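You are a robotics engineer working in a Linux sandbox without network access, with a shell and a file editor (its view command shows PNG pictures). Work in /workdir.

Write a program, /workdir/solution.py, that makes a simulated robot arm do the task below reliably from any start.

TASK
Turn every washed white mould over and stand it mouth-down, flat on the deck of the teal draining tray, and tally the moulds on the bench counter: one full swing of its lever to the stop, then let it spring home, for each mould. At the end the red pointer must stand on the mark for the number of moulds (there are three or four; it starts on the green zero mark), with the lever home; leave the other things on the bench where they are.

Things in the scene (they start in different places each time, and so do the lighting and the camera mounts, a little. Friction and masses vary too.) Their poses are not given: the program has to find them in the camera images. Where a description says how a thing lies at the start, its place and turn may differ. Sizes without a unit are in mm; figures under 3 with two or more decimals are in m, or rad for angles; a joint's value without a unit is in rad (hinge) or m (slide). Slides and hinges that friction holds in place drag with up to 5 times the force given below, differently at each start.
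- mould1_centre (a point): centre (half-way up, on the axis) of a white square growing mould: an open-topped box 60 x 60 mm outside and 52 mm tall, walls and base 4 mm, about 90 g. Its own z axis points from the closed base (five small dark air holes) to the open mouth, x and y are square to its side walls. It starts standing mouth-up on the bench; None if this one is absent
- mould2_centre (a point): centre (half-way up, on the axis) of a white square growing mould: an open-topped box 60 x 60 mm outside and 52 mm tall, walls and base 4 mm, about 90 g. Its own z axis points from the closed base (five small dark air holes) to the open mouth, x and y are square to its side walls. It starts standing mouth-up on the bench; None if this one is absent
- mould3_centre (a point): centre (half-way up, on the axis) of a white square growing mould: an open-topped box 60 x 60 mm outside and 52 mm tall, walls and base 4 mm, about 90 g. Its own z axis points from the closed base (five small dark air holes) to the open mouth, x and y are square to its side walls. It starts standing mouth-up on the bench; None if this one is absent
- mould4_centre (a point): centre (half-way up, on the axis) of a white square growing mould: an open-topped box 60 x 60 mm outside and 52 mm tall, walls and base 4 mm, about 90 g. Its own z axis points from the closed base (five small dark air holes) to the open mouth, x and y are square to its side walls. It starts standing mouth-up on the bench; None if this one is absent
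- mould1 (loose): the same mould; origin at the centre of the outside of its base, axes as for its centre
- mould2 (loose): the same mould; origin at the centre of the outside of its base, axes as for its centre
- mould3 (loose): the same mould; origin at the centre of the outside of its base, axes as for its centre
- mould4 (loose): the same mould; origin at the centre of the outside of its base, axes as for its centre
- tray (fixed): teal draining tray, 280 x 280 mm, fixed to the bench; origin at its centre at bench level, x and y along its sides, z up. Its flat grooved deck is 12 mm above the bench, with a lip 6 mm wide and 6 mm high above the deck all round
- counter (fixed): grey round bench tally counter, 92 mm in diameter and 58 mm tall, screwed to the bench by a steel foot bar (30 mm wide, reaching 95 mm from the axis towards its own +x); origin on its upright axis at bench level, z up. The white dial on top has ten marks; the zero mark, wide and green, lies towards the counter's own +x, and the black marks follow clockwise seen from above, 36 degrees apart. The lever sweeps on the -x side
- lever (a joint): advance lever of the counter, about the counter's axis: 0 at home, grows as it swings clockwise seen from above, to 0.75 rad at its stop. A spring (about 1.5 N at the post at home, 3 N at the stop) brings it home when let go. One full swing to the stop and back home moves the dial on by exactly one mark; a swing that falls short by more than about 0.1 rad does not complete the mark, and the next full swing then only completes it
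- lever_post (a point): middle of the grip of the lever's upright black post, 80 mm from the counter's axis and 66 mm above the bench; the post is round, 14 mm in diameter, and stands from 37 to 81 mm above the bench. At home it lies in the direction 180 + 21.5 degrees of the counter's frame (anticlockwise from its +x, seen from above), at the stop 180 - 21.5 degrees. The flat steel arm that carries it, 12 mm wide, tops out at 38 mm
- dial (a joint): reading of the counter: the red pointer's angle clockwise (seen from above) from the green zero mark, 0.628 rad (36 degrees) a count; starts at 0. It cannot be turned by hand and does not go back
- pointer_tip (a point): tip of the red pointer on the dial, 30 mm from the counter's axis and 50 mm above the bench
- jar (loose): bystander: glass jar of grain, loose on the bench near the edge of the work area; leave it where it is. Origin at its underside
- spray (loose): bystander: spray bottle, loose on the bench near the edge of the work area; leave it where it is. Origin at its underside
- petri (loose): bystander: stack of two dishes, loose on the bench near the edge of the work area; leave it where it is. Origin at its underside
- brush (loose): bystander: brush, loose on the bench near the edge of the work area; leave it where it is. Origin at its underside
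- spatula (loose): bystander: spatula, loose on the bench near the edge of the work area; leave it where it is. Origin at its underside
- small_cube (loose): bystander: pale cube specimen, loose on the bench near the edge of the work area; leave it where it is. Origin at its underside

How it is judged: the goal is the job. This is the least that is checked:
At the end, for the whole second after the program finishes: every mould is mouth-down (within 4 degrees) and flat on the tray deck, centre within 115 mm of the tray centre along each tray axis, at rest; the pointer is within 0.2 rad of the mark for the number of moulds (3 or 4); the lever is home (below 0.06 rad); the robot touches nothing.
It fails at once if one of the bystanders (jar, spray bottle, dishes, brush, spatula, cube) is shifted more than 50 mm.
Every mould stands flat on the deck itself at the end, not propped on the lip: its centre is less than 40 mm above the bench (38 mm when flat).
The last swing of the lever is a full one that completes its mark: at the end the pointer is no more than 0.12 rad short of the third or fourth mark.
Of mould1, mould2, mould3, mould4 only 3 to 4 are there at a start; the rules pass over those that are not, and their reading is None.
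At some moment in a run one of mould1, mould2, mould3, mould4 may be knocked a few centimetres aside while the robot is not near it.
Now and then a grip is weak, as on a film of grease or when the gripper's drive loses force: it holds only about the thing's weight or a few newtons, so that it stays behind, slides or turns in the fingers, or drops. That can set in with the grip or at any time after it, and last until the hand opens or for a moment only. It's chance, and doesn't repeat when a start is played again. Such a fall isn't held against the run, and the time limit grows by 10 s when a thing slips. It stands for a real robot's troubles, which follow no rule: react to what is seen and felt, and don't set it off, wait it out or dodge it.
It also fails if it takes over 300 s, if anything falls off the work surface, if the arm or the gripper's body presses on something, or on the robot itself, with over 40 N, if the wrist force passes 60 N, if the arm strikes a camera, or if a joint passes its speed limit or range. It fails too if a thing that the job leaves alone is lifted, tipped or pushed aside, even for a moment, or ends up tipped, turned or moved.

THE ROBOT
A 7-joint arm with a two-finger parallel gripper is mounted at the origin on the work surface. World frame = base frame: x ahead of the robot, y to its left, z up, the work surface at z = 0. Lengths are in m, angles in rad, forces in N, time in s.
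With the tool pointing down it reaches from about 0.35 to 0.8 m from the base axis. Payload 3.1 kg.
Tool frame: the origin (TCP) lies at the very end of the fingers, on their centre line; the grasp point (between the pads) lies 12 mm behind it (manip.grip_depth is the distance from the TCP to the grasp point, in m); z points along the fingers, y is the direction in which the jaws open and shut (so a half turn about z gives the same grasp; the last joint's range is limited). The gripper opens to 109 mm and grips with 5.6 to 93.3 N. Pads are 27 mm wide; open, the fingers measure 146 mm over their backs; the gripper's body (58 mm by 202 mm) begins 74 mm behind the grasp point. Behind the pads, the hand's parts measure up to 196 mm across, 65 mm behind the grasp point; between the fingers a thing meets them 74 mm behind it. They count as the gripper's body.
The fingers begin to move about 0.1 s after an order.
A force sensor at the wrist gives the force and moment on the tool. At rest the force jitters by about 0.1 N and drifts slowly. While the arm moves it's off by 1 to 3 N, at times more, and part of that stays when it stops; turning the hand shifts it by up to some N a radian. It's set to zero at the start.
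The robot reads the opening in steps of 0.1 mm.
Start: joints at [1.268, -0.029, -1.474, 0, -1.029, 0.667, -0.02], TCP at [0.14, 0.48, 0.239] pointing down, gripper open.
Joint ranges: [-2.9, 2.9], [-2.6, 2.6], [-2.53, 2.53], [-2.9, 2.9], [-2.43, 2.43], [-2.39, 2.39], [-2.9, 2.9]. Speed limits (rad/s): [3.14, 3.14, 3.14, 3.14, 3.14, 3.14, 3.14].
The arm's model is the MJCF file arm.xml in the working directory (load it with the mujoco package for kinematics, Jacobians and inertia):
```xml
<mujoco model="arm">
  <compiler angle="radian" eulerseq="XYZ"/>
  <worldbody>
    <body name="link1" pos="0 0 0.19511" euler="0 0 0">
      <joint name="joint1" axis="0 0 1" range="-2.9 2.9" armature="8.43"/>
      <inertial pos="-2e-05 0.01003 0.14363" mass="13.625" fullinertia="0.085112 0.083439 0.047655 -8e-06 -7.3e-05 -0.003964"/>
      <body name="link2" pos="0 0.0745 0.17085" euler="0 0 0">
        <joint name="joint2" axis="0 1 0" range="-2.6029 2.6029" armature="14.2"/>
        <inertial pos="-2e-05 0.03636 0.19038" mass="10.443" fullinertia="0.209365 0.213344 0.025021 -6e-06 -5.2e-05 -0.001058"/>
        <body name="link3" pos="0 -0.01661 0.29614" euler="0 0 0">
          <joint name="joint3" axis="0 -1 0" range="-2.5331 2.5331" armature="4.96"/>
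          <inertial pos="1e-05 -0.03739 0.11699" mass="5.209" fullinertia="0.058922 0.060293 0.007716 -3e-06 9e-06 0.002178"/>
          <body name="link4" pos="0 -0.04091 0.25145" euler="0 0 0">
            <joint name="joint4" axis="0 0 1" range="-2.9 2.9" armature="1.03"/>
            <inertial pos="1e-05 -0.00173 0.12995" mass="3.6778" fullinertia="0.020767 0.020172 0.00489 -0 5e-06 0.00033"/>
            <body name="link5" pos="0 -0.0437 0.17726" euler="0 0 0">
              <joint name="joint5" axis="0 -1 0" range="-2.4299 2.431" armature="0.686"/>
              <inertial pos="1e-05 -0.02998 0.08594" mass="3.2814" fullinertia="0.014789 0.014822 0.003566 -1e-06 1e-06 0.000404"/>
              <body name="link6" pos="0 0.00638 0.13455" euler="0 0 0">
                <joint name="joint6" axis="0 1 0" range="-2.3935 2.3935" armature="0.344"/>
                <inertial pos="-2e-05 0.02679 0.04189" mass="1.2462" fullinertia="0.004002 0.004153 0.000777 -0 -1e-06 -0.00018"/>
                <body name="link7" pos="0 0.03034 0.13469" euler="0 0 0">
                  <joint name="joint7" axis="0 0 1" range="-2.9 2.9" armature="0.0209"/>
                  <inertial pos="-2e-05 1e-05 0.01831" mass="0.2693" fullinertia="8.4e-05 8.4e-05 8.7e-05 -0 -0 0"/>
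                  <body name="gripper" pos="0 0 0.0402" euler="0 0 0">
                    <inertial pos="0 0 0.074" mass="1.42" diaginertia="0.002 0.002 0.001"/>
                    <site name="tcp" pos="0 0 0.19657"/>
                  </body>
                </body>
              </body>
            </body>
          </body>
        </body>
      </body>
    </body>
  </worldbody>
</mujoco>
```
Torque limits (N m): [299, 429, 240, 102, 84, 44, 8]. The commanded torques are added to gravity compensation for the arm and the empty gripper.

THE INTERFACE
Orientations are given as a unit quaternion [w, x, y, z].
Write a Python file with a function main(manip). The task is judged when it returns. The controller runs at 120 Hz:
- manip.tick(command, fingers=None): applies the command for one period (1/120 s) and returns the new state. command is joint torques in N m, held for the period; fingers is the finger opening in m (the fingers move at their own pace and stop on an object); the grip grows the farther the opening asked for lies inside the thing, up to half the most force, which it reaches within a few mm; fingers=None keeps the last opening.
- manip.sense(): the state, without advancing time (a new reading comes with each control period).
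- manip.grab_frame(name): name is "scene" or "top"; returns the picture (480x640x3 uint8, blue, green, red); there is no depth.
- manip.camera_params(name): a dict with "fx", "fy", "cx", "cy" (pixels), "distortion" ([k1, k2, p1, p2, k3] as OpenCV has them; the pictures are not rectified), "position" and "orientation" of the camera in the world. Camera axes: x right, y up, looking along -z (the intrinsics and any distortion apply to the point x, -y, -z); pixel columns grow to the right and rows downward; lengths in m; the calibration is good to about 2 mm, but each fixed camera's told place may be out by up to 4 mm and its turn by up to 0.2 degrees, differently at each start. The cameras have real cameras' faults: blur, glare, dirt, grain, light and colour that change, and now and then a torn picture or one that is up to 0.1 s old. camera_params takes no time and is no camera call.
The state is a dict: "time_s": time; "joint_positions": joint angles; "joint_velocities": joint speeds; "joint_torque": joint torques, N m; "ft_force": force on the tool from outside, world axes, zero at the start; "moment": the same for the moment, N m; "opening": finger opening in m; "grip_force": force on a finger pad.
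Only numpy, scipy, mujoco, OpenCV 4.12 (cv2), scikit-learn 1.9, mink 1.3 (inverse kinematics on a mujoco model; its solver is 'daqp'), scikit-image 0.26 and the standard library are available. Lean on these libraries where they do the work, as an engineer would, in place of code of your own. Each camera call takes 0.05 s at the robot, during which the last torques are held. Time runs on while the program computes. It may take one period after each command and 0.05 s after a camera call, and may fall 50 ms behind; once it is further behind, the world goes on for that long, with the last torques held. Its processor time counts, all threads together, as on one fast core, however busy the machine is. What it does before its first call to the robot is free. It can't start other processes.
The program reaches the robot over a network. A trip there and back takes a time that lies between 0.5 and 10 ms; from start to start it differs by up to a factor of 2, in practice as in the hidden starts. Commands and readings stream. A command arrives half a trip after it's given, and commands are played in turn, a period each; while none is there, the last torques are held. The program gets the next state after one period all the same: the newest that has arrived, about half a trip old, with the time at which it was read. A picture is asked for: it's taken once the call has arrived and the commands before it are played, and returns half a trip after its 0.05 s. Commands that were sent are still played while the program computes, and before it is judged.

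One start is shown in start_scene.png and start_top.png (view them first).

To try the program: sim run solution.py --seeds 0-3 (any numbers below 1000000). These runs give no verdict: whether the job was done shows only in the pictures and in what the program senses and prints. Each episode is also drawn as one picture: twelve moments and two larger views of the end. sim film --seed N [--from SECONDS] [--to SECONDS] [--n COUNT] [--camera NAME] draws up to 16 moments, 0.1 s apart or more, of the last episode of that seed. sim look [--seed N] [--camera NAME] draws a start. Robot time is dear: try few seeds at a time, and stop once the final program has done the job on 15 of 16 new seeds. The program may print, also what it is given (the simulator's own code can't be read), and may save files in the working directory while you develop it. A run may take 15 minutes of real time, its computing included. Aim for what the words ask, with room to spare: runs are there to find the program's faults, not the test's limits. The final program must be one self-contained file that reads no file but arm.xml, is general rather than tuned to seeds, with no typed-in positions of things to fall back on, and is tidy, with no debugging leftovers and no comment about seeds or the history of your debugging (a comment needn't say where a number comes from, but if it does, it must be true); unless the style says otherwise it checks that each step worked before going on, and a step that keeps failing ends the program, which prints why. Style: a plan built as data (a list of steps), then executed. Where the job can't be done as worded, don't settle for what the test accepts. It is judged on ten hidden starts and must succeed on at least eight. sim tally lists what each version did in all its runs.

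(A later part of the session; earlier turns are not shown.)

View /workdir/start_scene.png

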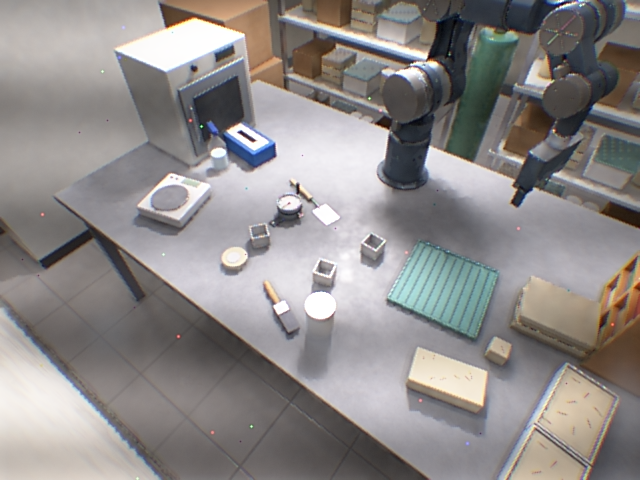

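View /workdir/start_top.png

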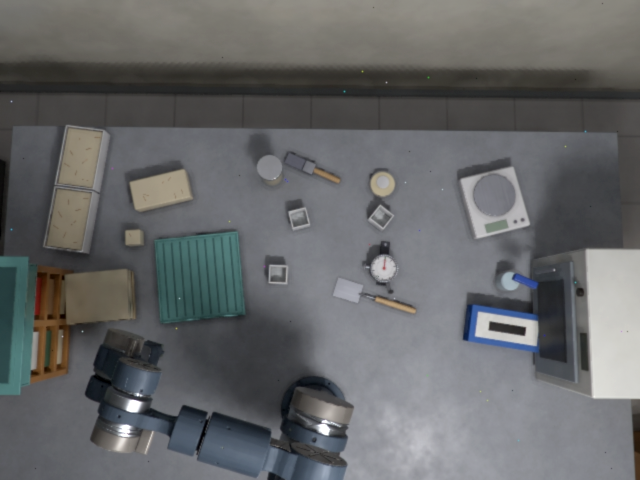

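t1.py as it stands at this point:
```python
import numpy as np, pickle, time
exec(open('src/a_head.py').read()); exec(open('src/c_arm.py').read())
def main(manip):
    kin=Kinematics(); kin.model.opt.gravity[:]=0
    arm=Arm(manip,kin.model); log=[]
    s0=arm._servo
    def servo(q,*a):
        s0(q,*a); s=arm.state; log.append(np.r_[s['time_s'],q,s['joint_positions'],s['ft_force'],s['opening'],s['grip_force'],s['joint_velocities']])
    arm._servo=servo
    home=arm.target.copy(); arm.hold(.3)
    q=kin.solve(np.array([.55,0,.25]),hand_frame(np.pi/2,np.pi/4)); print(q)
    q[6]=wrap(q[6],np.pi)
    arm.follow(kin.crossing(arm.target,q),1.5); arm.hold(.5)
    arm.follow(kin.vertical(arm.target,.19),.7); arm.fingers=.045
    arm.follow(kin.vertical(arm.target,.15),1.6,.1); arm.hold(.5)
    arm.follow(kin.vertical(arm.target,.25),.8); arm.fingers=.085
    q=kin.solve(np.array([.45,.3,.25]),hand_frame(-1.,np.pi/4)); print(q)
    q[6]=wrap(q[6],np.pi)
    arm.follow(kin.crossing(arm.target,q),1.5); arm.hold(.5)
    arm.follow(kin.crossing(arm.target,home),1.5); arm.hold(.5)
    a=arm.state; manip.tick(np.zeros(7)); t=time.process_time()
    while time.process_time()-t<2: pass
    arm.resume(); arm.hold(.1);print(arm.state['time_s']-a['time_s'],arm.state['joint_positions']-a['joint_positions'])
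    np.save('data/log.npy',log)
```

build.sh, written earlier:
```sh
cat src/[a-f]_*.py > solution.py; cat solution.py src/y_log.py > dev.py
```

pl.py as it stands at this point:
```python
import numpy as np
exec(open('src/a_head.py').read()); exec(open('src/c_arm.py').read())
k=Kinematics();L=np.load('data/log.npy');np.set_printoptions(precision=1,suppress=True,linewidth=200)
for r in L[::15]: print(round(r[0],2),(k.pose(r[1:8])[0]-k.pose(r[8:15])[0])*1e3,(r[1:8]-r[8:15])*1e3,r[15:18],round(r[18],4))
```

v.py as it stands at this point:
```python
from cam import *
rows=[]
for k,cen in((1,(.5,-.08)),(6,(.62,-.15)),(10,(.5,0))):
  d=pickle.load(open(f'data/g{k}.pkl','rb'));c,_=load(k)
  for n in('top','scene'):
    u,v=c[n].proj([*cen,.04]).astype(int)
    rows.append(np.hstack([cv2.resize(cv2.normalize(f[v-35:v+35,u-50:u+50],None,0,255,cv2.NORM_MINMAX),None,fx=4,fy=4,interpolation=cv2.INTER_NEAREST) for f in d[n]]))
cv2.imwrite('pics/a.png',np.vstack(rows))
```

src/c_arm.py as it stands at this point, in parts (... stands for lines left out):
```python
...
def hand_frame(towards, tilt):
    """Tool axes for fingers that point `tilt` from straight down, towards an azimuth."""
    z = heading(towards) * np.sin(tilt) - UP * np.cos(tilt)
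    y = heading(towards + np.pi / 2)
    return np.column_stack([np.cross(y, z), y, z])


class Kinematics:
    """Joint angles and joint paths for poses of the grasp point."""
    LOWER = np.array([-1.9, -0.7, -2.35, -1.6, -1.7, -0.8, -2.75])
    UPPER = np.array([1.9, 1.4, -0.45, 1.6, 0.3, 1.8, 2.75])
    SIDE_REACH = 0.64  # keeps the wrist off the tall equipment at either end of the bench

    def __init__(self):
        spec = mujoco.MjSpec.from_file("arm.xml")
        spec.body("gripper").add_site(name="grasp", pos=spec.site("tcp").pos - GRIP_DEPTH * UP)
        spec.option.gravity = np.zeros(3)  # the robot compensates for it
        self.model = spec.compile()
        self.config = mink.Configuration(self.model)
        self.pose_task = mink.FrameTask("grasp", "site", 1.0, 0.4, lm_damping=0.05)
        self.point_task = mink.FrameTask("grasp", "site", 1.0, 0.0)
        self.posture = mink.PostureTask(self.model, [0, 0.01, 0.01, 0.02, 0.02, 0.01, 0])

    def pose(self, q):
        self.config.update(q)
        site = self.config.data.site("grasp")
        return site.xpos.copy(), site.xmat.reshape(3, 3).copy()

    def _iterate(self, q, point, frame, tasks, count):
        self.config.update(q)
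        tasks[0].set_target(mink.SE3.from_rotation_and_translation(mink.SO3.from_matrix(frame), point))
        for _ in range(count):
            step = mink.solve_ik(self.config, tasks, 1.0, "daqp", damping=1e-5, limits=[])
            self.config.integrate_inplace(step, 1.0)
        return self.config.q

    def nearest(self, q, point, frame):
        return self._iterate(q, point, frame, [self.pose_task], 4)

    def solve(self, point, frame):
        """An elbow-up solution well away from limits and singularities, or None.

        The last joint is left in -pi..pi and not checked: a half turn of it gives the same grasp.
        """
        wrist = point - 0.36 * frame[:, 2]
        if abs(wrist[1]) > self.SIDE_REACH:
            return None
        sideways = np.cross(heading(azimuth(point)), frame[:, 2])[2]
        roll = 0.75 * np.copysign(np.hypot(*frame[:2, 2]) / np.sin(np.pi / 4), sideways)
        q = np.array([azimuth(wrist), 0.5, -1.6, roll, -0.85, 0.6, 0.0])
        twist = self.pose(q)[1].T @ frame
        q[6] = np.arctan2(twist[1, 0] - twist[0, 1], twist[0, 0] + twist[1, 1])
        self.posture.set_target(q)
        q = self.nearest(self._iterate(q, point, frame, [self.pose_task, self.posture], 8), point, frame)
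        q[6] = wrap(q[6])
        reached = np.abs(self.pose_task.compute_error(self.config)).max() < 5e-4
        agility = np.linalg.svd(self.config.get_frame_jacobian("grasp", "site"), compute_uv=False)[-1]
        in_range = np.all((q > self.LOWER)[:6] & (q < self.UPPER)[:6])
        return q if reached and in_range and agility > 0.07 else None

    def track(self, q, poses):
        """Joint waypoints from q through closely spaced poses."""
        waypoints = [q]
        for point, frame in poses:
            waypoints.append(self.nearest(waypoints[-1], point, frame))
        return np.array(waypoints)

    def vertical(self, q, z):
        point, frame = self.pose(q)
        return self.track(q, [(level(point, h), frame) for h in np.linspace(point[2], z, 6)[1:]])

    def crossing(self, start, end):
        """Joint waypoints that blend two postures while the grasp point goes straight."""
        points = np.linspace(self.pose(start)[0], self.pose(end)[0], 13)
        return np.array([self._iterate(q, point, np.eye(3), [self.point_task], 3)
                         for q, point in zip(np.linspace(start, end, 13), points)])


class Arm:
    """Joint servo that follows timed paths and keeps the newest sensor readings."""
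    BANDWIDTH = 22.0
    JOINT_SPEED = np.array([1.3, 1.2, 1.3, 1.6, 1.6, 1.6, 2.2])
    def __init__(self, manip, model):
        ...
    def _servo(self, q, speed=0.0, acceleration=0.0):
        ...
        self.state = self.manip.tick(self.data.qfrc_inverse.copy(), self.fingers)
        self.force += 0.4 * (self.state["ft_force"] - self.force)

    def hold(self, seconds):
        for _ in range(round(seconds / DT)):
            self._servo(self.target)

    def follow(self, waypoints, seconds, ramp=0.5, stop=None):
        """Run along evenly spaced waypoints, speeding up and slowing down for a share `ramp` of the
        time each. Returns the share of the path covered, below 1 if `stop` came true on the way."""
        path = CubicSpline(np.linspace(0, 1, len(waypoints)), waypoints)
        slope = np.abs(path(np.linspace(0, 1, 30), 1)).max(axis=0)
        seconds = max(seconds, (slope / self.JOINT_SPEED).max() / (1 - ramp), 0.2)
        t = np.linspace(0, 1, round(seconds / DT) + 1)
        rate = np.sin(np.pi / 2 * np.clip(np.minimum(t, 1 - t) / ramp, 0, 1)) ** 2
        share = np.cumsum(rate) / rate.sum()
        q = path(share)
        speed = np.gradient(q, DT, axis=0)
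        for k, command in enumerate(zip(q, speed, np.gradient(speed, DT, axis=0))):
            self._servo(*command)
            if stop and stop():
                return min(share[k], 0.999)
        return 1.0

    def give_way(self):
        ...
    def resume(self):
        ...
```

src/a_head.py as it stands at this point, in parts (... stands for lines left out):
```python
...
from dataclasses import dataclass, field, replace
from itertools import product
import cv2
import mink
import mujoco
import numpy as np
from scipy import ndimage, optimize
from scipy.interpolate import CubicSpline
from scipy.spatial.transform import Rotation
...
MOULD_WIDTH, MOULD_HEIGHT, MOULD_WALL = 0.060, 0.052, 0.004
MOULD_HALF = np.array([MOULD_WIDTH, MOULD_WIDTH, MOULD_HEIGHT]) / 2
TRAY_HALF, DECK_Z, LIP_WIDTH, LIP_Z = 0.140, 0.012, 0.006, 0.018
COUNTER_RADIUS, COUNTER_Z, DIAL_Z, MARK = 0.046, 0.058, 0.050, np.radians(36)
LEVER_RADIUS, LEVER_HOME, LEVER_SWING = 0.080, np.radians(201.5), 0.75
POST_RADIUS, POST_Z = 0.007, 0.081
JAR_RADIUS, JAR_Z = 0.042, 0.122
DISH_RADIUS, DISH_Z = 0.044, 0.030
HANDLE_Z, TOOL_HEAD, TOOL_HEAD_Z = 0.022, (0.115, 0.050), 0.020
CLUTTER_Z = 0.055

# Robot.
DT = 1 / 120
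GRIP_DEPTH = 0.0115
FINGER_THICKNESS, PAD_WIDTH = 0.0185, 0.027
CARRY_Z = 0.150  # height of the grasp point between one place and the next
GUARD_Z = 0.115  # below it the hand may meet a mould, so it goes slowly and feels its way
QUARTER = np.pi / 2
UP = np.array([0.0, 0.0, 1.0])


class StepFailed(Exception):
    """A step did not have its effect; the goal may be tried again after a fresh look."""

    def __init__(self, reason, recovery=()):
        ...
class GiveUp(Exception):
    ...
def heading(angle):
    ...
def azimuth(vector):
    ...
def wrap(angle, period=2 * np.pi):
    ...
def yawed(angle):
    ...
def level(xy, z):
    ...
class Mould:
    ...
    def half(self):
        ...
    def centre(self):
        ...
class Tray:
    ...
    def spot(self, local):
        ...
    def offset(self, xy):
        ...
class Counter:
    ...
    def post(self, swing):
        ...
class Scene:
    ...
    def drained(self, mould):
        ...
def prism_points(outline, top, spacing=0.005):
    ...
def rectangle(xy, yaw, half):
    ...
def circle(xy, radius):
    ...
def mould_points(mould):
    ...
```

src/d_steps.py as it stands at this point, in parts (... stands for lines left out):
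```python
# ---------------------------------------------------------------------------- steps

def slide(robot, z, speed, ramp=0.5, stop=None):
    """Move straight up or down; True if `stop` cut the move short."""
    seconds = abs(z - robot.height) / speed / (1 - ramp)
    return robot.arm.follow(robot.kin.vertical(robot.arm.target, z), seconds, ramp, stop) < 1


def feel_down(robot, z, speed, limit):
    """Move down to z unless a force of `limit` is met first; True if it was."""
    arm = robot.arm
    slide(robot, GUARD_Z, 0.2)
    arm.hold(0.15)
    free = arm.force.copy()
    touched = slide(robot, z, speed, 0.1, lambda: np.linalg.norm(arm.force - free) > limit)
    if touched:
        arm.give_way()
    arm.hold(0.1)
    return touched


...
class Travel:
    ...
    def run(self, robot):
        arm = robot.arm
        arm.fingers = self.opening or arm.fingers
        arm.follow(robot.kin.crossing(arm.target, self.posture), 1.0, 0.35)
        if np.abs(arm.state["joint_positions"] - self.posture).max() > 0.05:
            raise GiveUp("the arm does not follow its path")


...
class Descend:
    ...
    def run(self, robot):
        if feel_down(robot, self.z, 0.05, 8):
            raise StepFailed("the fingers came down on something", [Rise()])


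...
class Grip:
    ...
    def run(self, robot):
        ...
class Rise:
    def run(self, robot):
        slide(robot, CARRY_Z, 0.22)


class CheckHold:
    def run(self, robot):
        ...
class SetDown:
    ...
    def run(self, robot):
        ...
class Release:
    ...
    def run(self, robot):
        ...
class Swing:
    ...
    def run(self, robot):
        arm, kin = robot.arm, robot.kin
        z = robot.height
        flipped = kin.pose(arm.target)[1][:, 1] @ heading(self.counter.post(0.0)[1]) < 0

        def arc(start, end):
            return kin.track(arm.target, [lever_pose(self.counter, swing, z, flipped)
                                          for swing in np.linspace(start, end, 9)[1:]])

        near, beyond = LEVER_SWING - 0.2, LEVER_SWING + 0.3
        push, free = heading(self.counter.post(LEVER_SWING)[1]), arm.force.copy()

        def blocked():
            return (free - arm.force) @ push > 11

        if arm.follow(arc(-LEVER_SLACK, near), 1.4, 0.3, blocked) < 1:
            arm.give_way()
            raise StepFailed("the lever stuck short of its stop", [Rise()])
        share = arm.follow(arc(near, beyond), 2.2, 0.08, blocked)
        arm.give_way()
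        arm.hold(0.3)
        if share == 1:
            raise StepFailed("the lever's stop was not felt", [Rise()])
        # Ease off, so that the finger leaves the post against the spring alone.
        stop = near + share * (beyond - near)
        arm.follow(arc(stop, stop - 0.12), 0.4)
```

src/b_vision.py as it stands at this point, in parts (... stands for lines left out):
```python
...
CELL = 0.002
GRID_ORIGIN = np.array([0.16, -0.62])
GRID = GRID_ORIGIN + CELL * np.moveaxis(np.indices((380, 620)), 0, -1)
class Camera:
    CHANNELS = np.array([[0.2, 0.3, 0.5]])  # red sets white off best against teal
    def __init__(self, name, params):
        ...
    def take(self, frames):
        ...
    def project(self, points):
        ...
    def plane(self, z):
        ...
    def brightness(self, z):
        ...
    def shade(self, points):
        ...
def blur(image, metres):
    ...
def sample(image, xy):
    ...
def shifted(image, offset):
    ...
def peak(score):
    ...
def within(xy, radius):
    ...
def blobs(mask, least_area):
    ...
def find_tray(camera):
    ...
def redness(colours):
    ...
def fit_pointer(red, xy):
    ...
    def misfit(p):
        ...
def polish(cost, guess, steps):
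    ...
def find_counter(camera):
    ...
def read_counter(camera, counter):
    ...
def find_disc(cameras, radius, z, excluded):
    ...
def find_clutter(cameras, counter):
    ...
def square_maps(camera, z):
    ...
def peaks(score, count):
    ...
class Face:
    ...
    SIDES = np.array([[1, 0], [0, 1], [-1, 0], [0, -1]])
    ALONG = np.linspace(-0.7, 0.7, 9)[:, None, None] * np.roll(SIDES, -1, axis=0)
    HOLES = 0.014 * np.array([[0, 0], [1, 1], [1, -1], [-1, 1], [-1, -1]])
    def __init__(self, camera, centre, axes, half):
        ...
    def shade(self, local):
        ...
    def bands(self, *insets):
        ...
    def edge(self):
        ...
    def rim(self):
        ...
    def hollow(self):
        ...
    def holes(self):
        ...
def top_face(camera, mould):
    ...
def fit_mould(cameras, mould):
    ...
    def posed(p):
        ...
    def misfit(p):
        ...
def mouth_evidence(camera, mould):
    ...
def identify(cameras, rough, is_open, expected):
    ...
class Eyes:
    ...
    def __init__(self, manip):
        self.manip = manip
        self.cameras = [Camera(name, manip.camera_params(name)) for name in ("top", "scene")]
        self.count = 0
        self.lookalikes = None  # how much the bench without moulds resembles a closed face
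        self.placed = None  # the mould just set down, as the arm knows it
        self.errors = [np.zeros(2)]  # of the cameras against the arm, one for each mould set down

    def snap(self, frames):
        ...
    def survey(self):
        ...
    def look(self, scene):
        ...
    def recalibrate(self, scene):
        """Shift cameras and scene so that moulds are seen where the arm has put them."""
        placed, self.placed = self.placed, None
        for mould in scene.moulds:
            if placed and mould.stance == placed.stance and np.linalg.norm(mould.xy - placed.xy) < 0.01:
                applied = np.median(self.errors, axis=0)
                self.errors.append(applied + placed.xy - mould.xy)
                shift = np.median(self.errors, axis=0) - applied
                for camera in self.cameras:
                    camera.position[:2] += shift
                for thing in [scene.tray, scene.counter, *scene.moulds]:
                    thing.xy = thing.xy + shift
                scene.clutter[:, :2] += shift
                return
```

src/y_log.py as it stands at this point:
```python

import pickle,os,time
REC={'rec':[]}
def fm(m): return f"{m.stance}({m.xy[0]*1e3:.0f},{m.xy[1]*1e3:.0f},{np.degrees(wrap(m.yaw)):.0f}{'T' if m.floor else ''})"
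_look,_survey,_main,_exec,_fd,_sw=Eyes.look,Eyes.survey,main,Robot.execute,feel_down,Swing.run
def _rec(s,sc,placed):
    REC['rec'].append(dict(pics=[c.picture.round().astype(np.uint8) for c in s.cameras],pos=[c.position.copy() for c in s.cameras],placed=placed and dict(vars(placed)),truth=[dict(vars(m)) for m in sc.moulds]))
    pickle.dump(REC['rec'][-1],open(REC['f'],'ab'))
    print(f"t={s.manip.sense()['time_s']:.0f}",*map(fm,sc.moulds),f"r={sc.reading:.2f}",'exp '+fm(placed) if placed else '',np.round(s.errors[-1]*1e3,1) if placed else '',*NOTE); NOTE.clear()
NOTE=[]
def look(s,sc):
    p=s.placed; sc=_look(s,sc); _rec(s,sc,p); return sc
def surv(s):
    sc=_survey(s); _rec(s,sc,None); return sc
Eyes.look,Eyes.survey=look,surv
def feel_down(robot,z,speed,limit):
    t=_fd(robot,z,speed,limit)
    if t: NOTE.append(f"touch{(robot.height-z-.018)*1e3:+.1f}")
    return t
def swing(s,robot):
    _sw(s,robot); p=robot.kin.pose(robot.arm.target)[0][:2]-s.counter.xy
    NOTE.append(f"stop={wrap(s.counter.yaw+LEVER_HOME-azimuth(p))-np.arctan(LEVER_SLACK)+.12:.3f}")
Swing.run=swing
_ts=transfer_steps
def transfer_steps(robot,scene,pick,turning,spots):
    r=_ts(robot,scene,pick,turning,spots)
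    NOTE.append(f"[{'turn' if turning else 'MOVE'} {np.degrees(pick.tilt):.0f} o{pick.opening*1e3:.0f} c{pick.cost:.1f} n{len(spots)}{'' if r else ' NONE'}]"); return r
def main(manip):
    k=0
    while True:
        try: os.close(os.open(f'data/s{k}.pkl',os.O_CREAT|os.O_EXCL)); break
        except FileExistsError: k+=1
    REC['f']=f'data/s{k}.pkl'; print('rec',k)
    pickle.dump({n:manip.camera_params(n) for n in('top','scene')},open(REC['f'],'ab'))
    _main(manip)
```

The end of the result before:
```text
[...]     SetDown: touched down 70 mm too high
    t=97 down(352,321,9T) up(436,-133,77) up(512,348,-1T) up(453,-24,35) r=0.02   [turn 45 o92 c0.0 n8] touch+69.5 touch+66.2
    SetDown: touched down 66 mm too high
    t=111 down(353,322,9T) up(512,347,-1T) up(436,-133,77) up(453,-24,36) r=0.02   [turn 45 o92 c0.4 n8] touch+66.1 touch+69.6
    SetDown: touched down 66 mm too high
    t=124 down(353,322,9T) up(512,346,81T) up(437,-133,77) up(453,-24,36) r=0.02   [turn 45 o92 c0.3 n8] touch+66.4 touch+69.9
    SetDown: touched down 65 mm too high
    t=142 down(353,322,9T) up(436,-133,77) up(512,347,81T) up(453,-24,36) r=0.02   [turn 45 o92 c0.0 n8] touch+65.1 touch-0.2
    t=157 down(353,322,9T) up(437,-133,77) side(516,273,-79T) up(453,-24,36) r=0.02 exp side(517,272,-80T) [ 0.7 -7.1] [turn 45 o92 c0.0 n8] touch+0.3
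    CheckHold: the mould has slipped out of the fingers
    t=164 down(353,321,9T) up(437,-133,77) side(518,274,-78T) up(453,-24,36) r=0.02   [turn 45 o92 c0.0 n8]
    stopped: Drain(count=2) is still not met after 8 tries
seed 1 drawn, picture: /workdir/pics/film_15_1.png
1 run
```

```bash
cd /workdir; cat > src/z_trace.py <<'E'
LOG=[]
_sv=Arm._servo
def sv(s,q,*a):
    _sv(s,q,*a); t=s.state; LOG.append(np.r_[t['time_s'],q,t['joint_positions'],t['ft_force'],t['opening'],t['grip_force'],t['joint_velocities']])
    if t['time_s']>TEND: np.save('data/log.npy',LOG); raise GiveUp('trace end')
Arm._servo=sv
E
(cat dev.py; echo TEND=33; cat src/z_trace.py) > t2.py; sim run t2.py --seeds 1 | tail -8; cat > pl.py <<'E'
import numpy as np,sys
exec(open('src/a_head.py').read()); exec(open('src/c_arm.py').read())
k=Kinematics();L=np.load('data/log.npy');t0,t1=map(float,sys.argv[1:3]);L=L[(L[:,0]>t0)&(L[:,0]<t1)]
im=np.full((900,1800,3),255,np.uint8)
def pl(y,c,y0,sc): cv2.polylines(im,[np.c_[(L[:,0]-t0)/(t1-t0)*1800,y0-y*sc].astype(np.int32)],False,c); 
for y in range(100,501,100): cv2.line(im,(0,y),(1800,y),(200,200,200)); cv2.putText(im,str((300-y)/20),(0,y),0,.5,(0,0,0))
for t in range(int(t0),int(t1)+1): x=int((t-t0)/(t1-t0)*1800); cv2.line(im,(x,0),(x,900),(220,220,220)); cv2.putText(im,str(t),(x,890),0,.5,(0,0,0))
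for i,c in enumerate([(0,0,255),(0,160,0),(255,0,0)]): pl(L[:,15+i],c,300,20)
pl(np.array([k.pose(r[1:8])[0][2] for r in L]),(0,0,0),880,2000);pl(np.array([k.pose(r[8:15])[0][2] for r in L]),(255,0,255),880,2000);pl(L[:,18],(0,128,255),880,2000);pl(L[:,19],(128,128,0),880,2)
cv2.imwrite('pics/a.png',im)
E
python pl.py 3 33
```

View /workdir/pics/a.png

```text
  printed:
    rec 1
    t=2 up(436,-127,77) up(458,-26,38) up(570,-144,72) up(558,119,20) r=0.00  
    SetDown: touched down 66 mm too high
    t=20 up(436,-127,77) up(571,-145,72) up(455,-21,37) up(558,119,21) r=0.02   [turn 45 o92 c0.0 n8] touch+66.4 touch-0.2
    stopped: trace end
seed 1 drawn, picture: /workdir/pics/film_16_1.png
1 run
```

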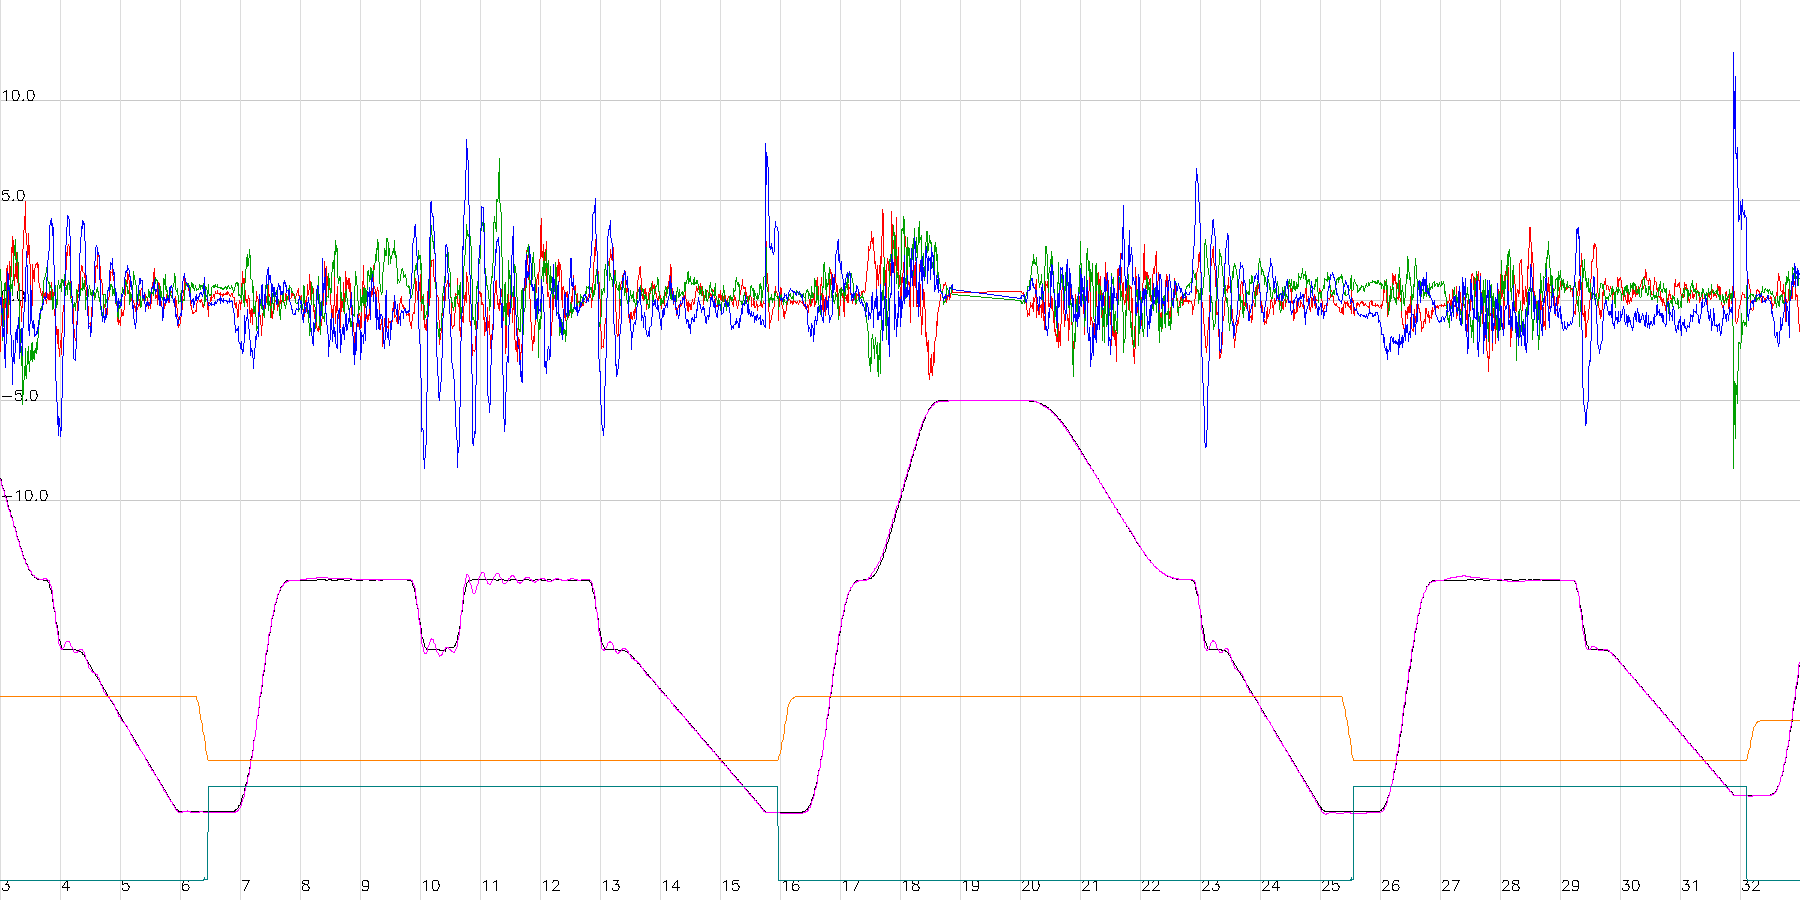

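```bash
cd /workdir; cat > t1.py <<'E'
import numpy as np, pickle, time
exec(open('src/a_head.py').read()); exec(open('src/c_arm.py').read().replace('1.6 * w','self.D * w'))
def main(manip):
    kin=Kinematics()
    arm=Arm(manip,kin.model); log=[]; arm.D=1.6
    s0=arm._servo
    def servo(q,*a):
        s0(q,*a); s=arm.state; log.append(np.r_[s['time_s'],q,s['joint_positions'],s['ft_force'],s['opening'],s['grip_force'],s['joint_velocities']])
    arm._servo=servo
    q=kin.solve(np.array([.45,.25,.2]),hand_frame(-1.2,np.pi/4)); q[6]=wrap(q[6],np.pi)
    arm.follow(kin.crossing(arm.target,q),1.5,.35); arm.hold(.5)
    for w,D in((22,1.6),(22,2.2),(16,1.6),(16,2.2),(12,2.0),(12,3)):
        arm.BANDWIDTH=w;arm.D=D;print(w,D,arm.state['time_s'])
        arm.follow(kin.vertical(arm.target,.165),.33); arm.hold(.9)
        arm.follow(kin.vertical(arm.target,.2),.6); arm.hold(.4)
    np.save('data/log.npy',log)
E
sim run t1.py --seeds 1; python pl.py 2 16.5
```

View /workdir/pics/a.png

```text
seed 1: ran (16.81 s)
  peaks (forces smoothed over 0.04 s; joint_speed as a share of its limit): {'wrist_N': 6.12, 'joint_speed': 0.31}
  printed:
    22 1.6 2.0083
    22 2.2 4.2583
    16 1.6 6.5083
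    16 2.2 8.7583
    12 2.0 11.0083
    12 3 13.2583
seed 1 drawn, picture: /workdir/pics/film_17_1.png
1 run
```

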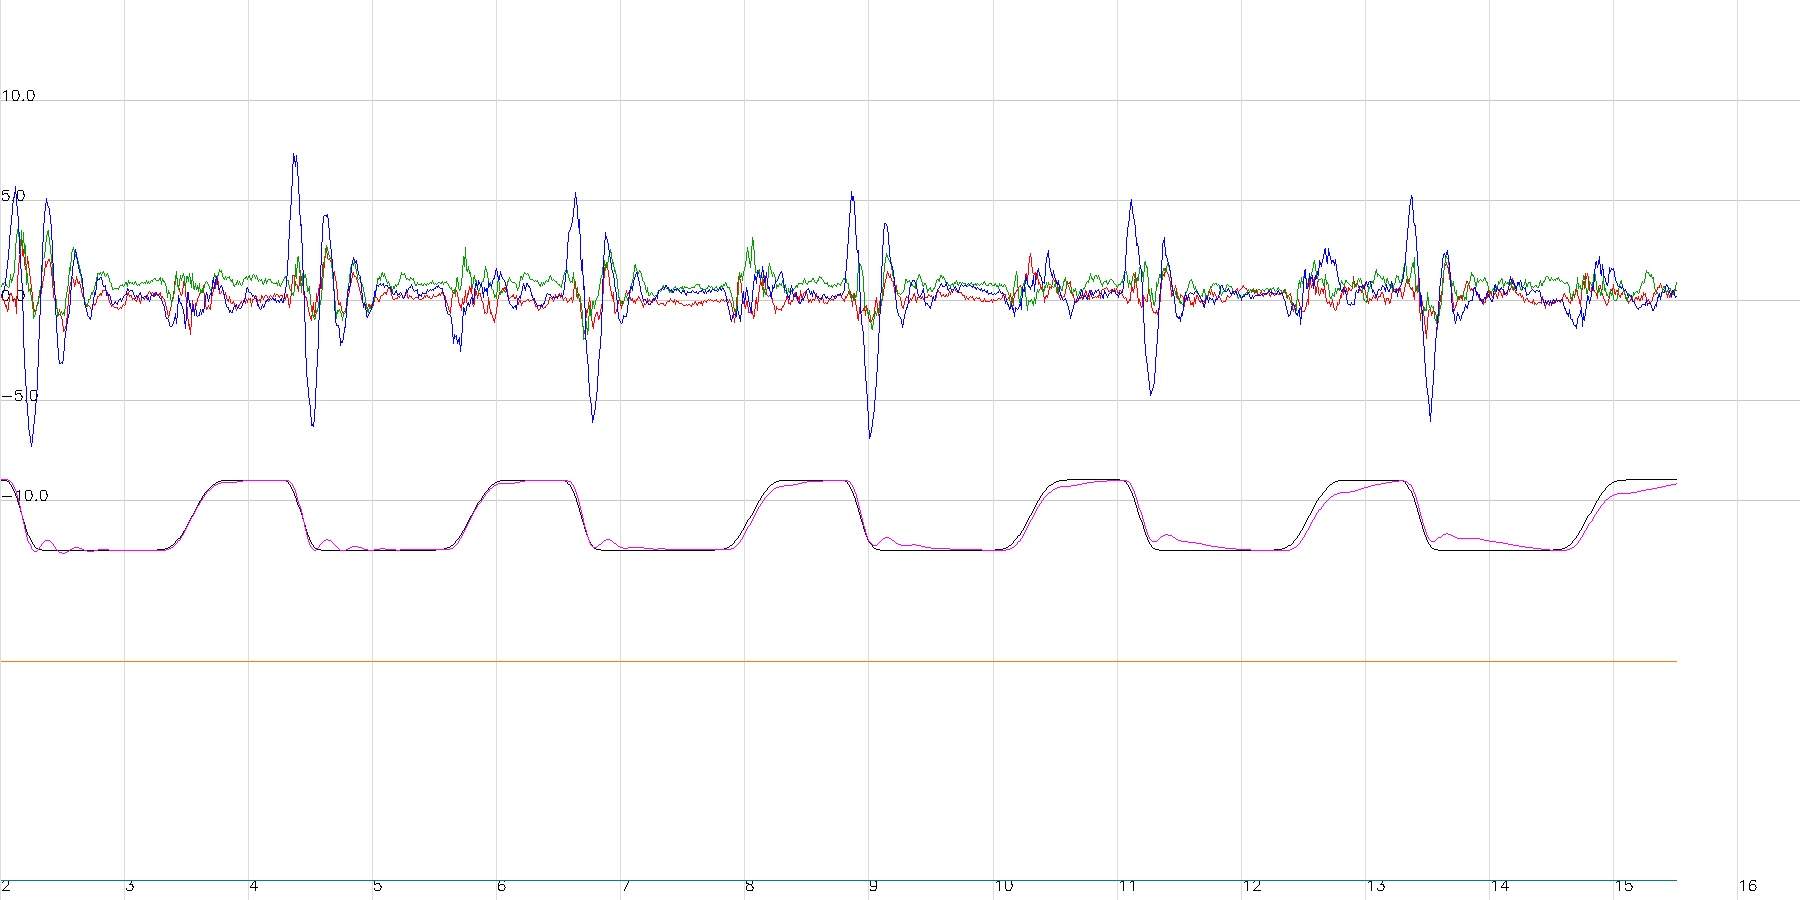

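```bash
cd /workdir; python - <<'E'
def sub(f,*prs):
    s=open(f).read()
    for a,b in zip(prs[::2],prs[1::2]):
        assert a in s,(f,a); s=s.replace(a,b)
    open(f,'w').write(s)
s=open('src/c_arm.py').read()
a=s.index("    def follow");b=s.index("        share = np.cumsum")
s=s[:a]+'''    def follow(self, waypoints, seconds, ramp=0.5, stop=None):
        """Run along evenly spaced waypoints in `seconds` plus `ramp`, or slower if the joints need it.

        Ramps of half a second or more keep the arm, which rings at about 4 Hz, quiet.
        Returns the share of the path covered, which is below 1 if `stop` came true on the way.
        """
        path = CubicSpline(np.linspace(0, 1, len(waypoints)), waypoints)
        slope = np.abs(path(np.linspace(0, 1, 30), 1)).max(axis=0)
        seconds = max(seconds, (slope / self.JOINT_SPEED).max(), 0.2)
        rate = np.convolve(np.ones(round(seconds / DT)), np.hanning(round(ramp / DT)))
'''+s[b:]
open('src/c_arm.py','w').write(s)
sub('src/c_arm.py',"BANDWIDTH = 22.0","BANDWIDTH = 20.0","1.6 * w","2 * w","[1.3, 1.2, 1.3, 1.6, 1.6, 1.6, 2.2]","[1.2, 1.1, 1.2, 1.5, 1.5, 1.5, 2.0]",
'''    def follow(''','''    def settle(self):
        """Stand still for a moment and return the force reading, as a zero for what comes next."""
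        self.hold(0.1)
        readings = []
        for _ in range(round(0.25 / DT)):
            self.hold(DT)
            readings.append(self.force.copy())
        return np.mean(readings, axis=0)

    def follow(''')
sub('src/a_head.py',"GUARD_Z = 0.115  # below it the hand may meet a mould, so it goes slowly and feels its way\n","","CARRY_Z = 0.150","CARRY_Z = 0.145")
sub('src/d_steps.py',"speed, ramp=0.5, stop=None","speed, stop=None"," / speed / (1 - ramp)"," / speed","seconds, ramp, stop)","seconds, stop=stop)",
'''    slide(robot, GUARD_Z, 0.2)
    arm.hold(0.15)
    free = arm.force.copy()
''','''    free = arm.settle()
''',"speed, 0.1, lambda","speed, lambda","1.0, 0.35)","0.8, ramp=0.8)","self.z, 0.05, 8","self.z, 0.06, 8","0.035, 6)","0.05, 6)","CARRY_Z, 0.22","CARRY_Z, 0.2",
"1.4, 0.3, blocked","0.9, stop=blocked","2.2, 0.08, blocked","2.0, stop=blocked","stop - 0.12), 0.4)","stop - 0.12), 0.2)","[1]), arm.force.copy()","[1]), arm.settle()")
sub('src/b_vision.py',"self.errors = [np.zeros(2)]  #","self.errors = []  #","applied = np.median(self.errors, axis=0)","applied = np.median(self.errors, axis=0) if self.errors else 0.0")
sub('src/y_log.py',"if placed else '',*NOTE","if placed and s.errors else '',*NOTE")
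E
sh build.sh; sim run dev.py --seeds 1,9
```

```text
seed 1: ran (183.82 s, 7.53 s of it while the program computed)
  peaks (forces smoothed over 0.04 s; joint_speed as a share of its limit): {'wrist_N': 13.51, 'joint_speed': 0.64}
  printed:
    rec 2
    t=1 up(436,-127,77) up(458,-26,38) up(570,-144,72) up(558,119,20) r=0.00  
    t=17 up(438,-132,77) side(517,278,100T) up(572,-150,71) up(560,113,20) r=0.02 exp side(517,278,100T) [ 1.8 -5.7] [turn 45 o92 c0.0 n8] touch+4.4
    t=34 up(438,-133,77) down(519,273,11T) up(572,-151,71) up(559,113,20) r=0.02 exp down(518,272,-80T) [ 0.3 -6.5] [turn 45 o92 c0.0 n8] touch-2.2
    t=49 side(400,250,100T) down(518,273,12T) up(532,-93,70) up(559,113,21) r=-0.01 exp side(400,250,100T) [ 0.4 -6.2] [turn 45 o92 c0.0 n8] touch+2.6
    t=65 down(395,275,10T) down(518,273,11T) up(532,-93,70) up(559,113,21) r=-0.03 exp down(399,250,-80T) [ 0.4 -6.2] [turn 45 o92 c0.0 n8] touch-1.6
    t=82 down(395,274,11T) side(378,368,-79T) down(518,273,11T) up(559,113,20) r=-0.02 exp side(377,368,-80T) [-0.1 -6.2] [turn 45 o92 c0.0 n8] touch-0.9
    t=98 down(395,274,11T) down(378,368,11T) down(518,273,11T) up(559,113,21) r=-0.02 exp down(377,368,100T) [ 0.1 -5.9] [turn 45 o92 c0.0 n8] touch-0.3
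    t=116 down(395,274,11T) side(558,119,-80) down(378,368,11T) down(518,273,11T) r=-0.02 exp side(558,119,-80) [ 0.9 -6.5] [turn 45 o92 c0.0 n8] touch-0.1
    t=130 down(395,274,11T) down(495,389,11T) down(378,368,10T) down(518,273,11T) r=-0.02 exp down(495,390,-170T) [ 0.7 -5.6] [turn 45 o92 c0.0 n8] touch+0.7
    t=143 down(395,274,11T) down(495,389,11T) down(378,368,10T) down(518,273,11T) r=0.95   stop=0.720
    t=156 down(395,274,11T) down(495,389,11T) down(378,368,10T) down(518,273,11T) r=1.93   stop=0.720
    t=170 down(395,274,11T) down(495,389,11T) down(378,368,11T) down(518,273,11T) r=2.94   stop=0.718
    t=183 down(395,274,11T) down(495,389,11T) down(378,368,11T) down(518,273,11T) r=3.92   stop=0.718
    done: 4 moulds mouth-down on the tray, counter at 3.92
seed 9: ran (139.57 s, 5.89 s of it while the program computed)
  peaks (forces smoothed over 0.04 s; joint_speed as a share of its limit): {'wrist_N': 12.3, 'joint_speed': 0.64}
  printed:
    rec 3
    t=2 up(556,-166,18) up(635,-62,65) up(497,-26,22) r=0.00  
    t=19 up(554,-169,18) up(495,-29,22) side(522,231,-89T) r=0.00 exp side(522,231,-89T) [-2.4 -3.1] [turn 45 o92 c0.0 n7] touch-3.9
    t=34 up(554,-169,19) down(520,228,1T) up(495,-29,23) r=-0.01 exp down(520,228,91T) [-2.3 -2.8] [turn 45 o92 c0.1 n7] touch+0.1
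    t=49 side(400,225,93T) up(442,14,23) down(519,228,1T) r=0.01 exp side(400,225,91T) [-2.5 -3.1] [turn 45 o92 c0.0 n7] touch+2.9
    t=65 down(520,228,1T) down(517,348,2T) up(442,15,23) r=-0.01 exp down(517,348,-89T) [-2.3 -3.1] [turn 45 o92 c0.3 n7] touch+1.0
    t=82 down(519,228,1T) side(401,225,-89T) down(517,348,1T) r=-0.03 exp side(400,225,-89T) [-3.7 -3.4] [turn 45 o92 c0.0 n7] touch-0.6
    t=97 down(520,228,1T) down(400,224,-0T) down(516,348,2T) r=-0.00 exp down(400,225,91T) [-2.9 -2.4] [turn 45 o92 c0.0 n7] touch+0.2
    t=110 down(519,228,1T) down(400,224,-0T) down(516,348,2T) r=1.02   stop=0.782
    t=124 down(520,228,1T) down(400,224,0T) down(516,348,2T) r=1.99   stop=0.780
    t=138 down(519,228,1T) down(400,224,-0T) down(516,348,2T) r=3.04   stop=0.780
    done: 3 moulds mouth-down on the tray, counter at 3.04
seed 1 drawn, picture: /workdir/pics/film_19_1.png
seed 9 drawn, picture: /workdir/pics/film_19_9.png
2 run
```

View /workdir/pics/film_19_1.png

```bash
cd /workdir; sim film --seed 1 --from 174.5 --to 181.5 --n 16; sim run dev.py --seeds 0,5,6,11
```

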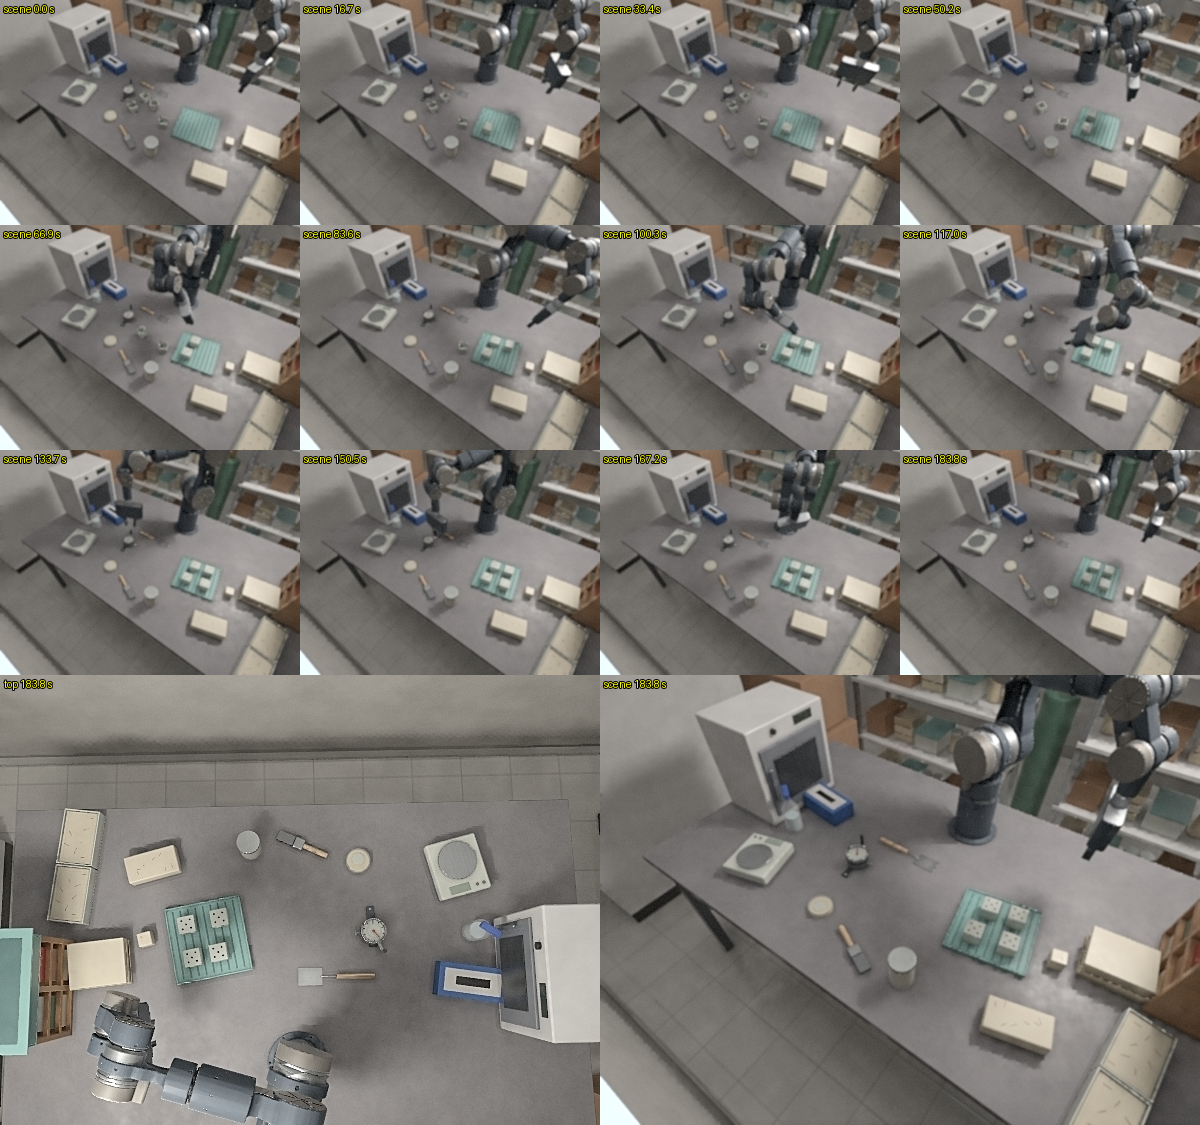

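```text
picture: /workdir/pics/part_1_1.png
seed 0: stopped at 81.26 s: the program stopped with an error, or used up its computing time (81.26 s, 4.53 s of it while the program computed)
  peaks (forces smoothed over 0.04 s; joint_speed as a share of its limit): {'wrist_N': 16.37, 'joint_speed': 0.64}
  printed:
    Traceback (most recent call last):
      File "/workdir/dev.py", line 1092, in main
        _main(manip)
        ~~~~~^^^^^^^
      File "/workdir/dev.py", line 1054, in main
        scene = pursue(robot, scene, goal)
      File "/workdir/dev.py", line 1034, in pursue
        scene = robot.eyes.look(scene)
      File "/workdir/dev.py", line 1069, in look
        p=s.placed; sc=_look(s,sc); _rec(s,sc,p); return sc
                       ~~~~~^^^^^^
      File "/workdir/dev.py", line 492, in look
        is_open = rim[p[0] - 2:p[0] + 3, p[1] - 2:p[1] + 3].max() > 0.7
                  ~~~~~~~~~~~~~~~~~~~~~~~~~~~~~~~~~~~~~~~~~~~~~^^
    ValueError: zero-size array to reduction operation maximum which has no identity
    rec 4
    t=2 up(604,-170,78) up(437,-219,37) up(713,-7,2) up(564,-49,81) r=0.00  
    t=18 up(606,-172,79) side(479,167,77T) up(715,-8,1) up(566,-50,81) r=-0.01 exp side(479,167,79T) [ 2.3 -1.4] [turn 45 o92 c0.0 n8] touch-0.1
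    t=35 up(606,-172,78) down(482,166,80T) up(715,-8,1) up(566,-50,80) r=-0.09 exp down(481,165,-101T) [ 1.6 -1.6] [turn 45 o92 c0.2 n8] touch-1.7
    t=50 down(482,165,80T) up(606,-172,78) up(715,-8,1) side(599,142,78T) r=-0.09 exp side(599,142,79T) [ 2.  -1.5] [turn 45 o92 c0.0 n8] touch+0.8
    t=67 down(435,172,79T) up(605,-172,78) up(715,-8,1) down(599,142,79T) r=-0.08 exp down(599,142,-101T) [ 1.3 -1.5] [turn 45 o92 c0.0 n8] touch+0.2
seed 5: ran (183.87 s, 7.73 s of it while the program computed)
  peaks (forces smoothed over 0.04 s; joint_speed as a share of its limit): {'wrist_N': 13.37, 'joint_speed': 0.64}
  printed:
    rec 5
    t=2 up(593,-9,37) up(636,-174,64) up(462,-105,37) up(486,82,-4) r=0.00  
    t=17 up(463,-105,38) up(637,-174,64) side(449,258,81T) up(486,83,-4) r=0.00 exp side(449,258,84T) [0.4 0.1] [turn 45 o92 c0.0 n8] touch+1.2
    t=33 up(462,-105,37) up(636,-174,64) down(583,364,83T) up(486,82,-4) r=-0.00 exp down(582,364,-96T) [-1.   0.3] [turn 45 o92 c0.5 n8] touch+1.0
    t=50 up(636,-174,64) down(582,364,83T) side(449,259,-98T) up(486,82,-4) r=-0.01 exp side(449,258,-96T) [-0.3 -0.5] [turn 45 o92 c0.0 n8] touch-1.2
    t=65 down(447,258,83T) up(653,-212,64) down(583,364,83T) up(486,82,-4) r=-0.01 exp down(449,258,84T) [1.5 0.2] [turn 45 o92 c0.0 n8] touch+0.8
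    t=81 down(447,258,83T) side(462,378,-53T) up(653,-212,64) down(583,364,83T) r=-0.00 exp side(462,378,-51T) [ 0.1 -0.3] [turn 45 o92 c0.0 n8] touch-0.3
    t=96 down(447,258,83T) down(462,376,84T) up(653,-212,64) down(583,364,83T) r=-0.00 exp down(462,378,174T) [-0.1  1.4] [turn 45 o92 c0.0 n8] touch+1.0
    t=112 down(447,258,83T) down(462,376,85T) down(583,364,83T) side(568,246,-97T) r=-0.01 exp side(568,245,-96T) [-0.  -0.8] [turn 35 o92 c1.5 n8] touch+1.6
    t=127 down(447,258,83T) down(462,376,84T) down(568,245,83T) down(583,364,83T) r=-0.01 exp down(568,245,-96T) [ 0.3 -0. ] [turn 45 o92 c1.2 n8] touch+0.3
    t=141 down(447,258,83T) down(462,376,85T) down(568,245,83T) down(583,364,83T) r=0.97   stop=0.768
    t=155 down(447,258,83T) down(462,376,85T) down(568,245,83T) down(583,364,83T) r=2.00   stop=0.770
    t=169 down(447,258,83T) down(462,376,84T) down(568,245,83T) down(583,364,83T) r=2.96   stop=0.770
    t=183 down(447,258,83T) down(462,376,84T) down(568,245,83T) down(583,364,83T) r=3.96   stop=0.770
    done: 4 moulds mouth-down on the tray, counter at 3.96
seed 6: ran (152.25 s, 5.67 s of it while the program computed)
  peaks (forces smoothed over 0.04 s; joint_speed as a share of its limit): {'wrist_N': 11.87, 'joint_speed': 0.64}
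  printed:
    rec 7
    t=2 up(645,-205,2) up(552,-240,16) up(678,-55,72) r=0.00  
    t=19 up(644,-204,2) side(451,186,-94T) up(677,-54,71) r=-0.00 exp side(451,186,-93T) [-0.5  1.3] [turn 45 o92 c0.3 n7] touch-0.1
    t=34 up(644,-204,2) down(466,259,-4T) up(677,-54,72) r=0.01 exp down(451,188,87T) [-0.5  1.3] [turn 45 o92 c0.0 n7] touch-0.1
    CheckHold: the mould has slipped out of the fingers
    t=46 up(644,-206,3) down(467,259,-4T) up(677,-54,72) r=0.00   [turn 45 o92 c0.3 n7]
    t=63 down(467,259,-3T) side(570,182,-92T) up(678,-54,71) r=-0.01 exp side(571,182,-93T) [0.3 1.4] [turn 45 o92 c0.3 n7] touch+0.3
    t=78 down(467,259,-4T) down(571,181,-3T) up(678,-54,72) r=0.00 exp down(571,182,-93T) [-0.3  1.7] [turn 35 o92 c1.5 n7] touch-0.1
    t=93 down(467,259,-4T) side(554,-236,86) down(571,182,-4T) r=0.00 exp side(552,-240,87) [-1.9 -2.7] [turn 35 o92 c1.5 n7] touch+7.5
    t=110 down(467,259,-4T) down(577,301,-3T) down(571,181,-3T) r=0.02 exp down(577,301,-93T) [-0.3  1.8] [turn 45 o92 c0.3 n7] touch+0.7
    t=124 down(467,259,-4T) down(577,301,-3T) down(571,181,-3T) r=1.00   stop=0.764
    t=137 down(467,259,-3T) down(577,301,-3T) down(571,181,-3T) r=1.97   stop=0.764
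    t=151 down(467,259,-4T) down(577,301,-3T) down(571,181,-3T) r=2.99   stop=0.764
    done: 3 moulds mouth-down on the tray, counter at 2.99
seed 11: ran (196.97 s, 8.62 s of it while the program computed)
  peaks (forces smoothed over 0.04 s; joint_speed as a share of its limit): {'wrist_N': 16.02, 'joint_speed': 0.64}
  printed:
    rec 6
    t=2 up(446,112,-5) up(579,55,77) up(554,-89,21) up(496,-188,73) r=0.00  
    t=19 side(450,261,-92T) up(584,56,77) up(559,-88,21) up(500,-187,73) r=-0.00 exp side(450,261,-93T) [4.8 1.2] [turn 45 o92 c0.0 n8] touch+4.1
    t=35 up(584,56,76) up(559,-88,21) up(500,-187,73) down(493,274,84T) r=0.08 exp down(455,262,87T) [4.8 1.2] [turn 45 o92 c0.0 n8] touch-0.5
    t=50 up(583,56,77) down(456,262,-2T) up(558,-87,21) up(499,-187,74) r=0.08 exp down(455,262,-3T) [2.7 1.4] [MOVE 0 o92 c1.5 n8] touch-0.2
    t=66 side(334,267,-46T) down(457,261,-2T) up(559,-87,21) up(500,-187,73) r=0.08 exp side(334,268,-48T) [4.9 1.9] [turn 45 o92 c0.0 n8] touch+1.1
    t=81 down(335,267,-2T) down(456,262,-2T) up(559,-87,21) up(500,-186,73) r=0.08 exp down(335,268,87T) [4.1 2.3] [turn 45 o92 c0.0 n8] touch+0.3
    t=97 down(335,267,-2T) down(456,262,-2T) up(500,-187,73) side(341,388,176T) r=0.09 exp side(341,388,177T) [3.6 1.6] [turn 45 o92 c0.0 n8] touch+0.4
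    t=113 down(335,267,-3T) down(457,262,-2T) down(340,388,-2T) up(500,-186,73) r=0.09 exp down(340,388,-3T) [4.8 1.8] [turn 45 o92 c0.0 n8] touch+0.2
    t=129 down(335,267,-2T) down(457,262,-2T) side(460,381,133T) down(340,388,-2T) r=0.09 exp side(460,382,132T) [5.  2.6] [turn 45 o92 c0.0 n8] touch+0.5
    t=144 down(335,267,-2T) down(457,262,-2T) down(476,397,-2T) down(340,388,-2T) r=0.11 exp down(476,396,-93T) [4.7 0.9] [turn 35 o92 c1.5 n8 NONE] [turn 35 o92 c1.5 n25] touch+0.9
    t=157 down(336,267,-2T) down(340,388,-2T) down(477,397,-2T) down(457,262,-3T) r=1.00   stop=0.761
    t=170 down(336,267,-2T) down(457,262,-2T) down(476,397,-2T) down(340,388,-2T) r=1.98   stop=0.759
    t=183 down(335,267,-2T) down(457,262,-2T) down(476,397,-2T) down(340,388,-2T) r=3.00   stop=0.759
    t=196 down(335,267,-2T) down(340,388,-2T) down(457,262,-2T) down(476,397,-2T) r=3.99   stop=0.761
    done: 4 moulds mouth-down on the tray, counter at 3.99
seed 0 drawn, picture: /workdir/pics/film_23_0.png
seed 5 drawn, picture: /workdir/pics/film_23_5.png
seed 6 drawn, picture: /workdir/pics/film_23_6.png
seed 11 drawn, picture: /workdir/pics/film_23_11.png
4 run
```

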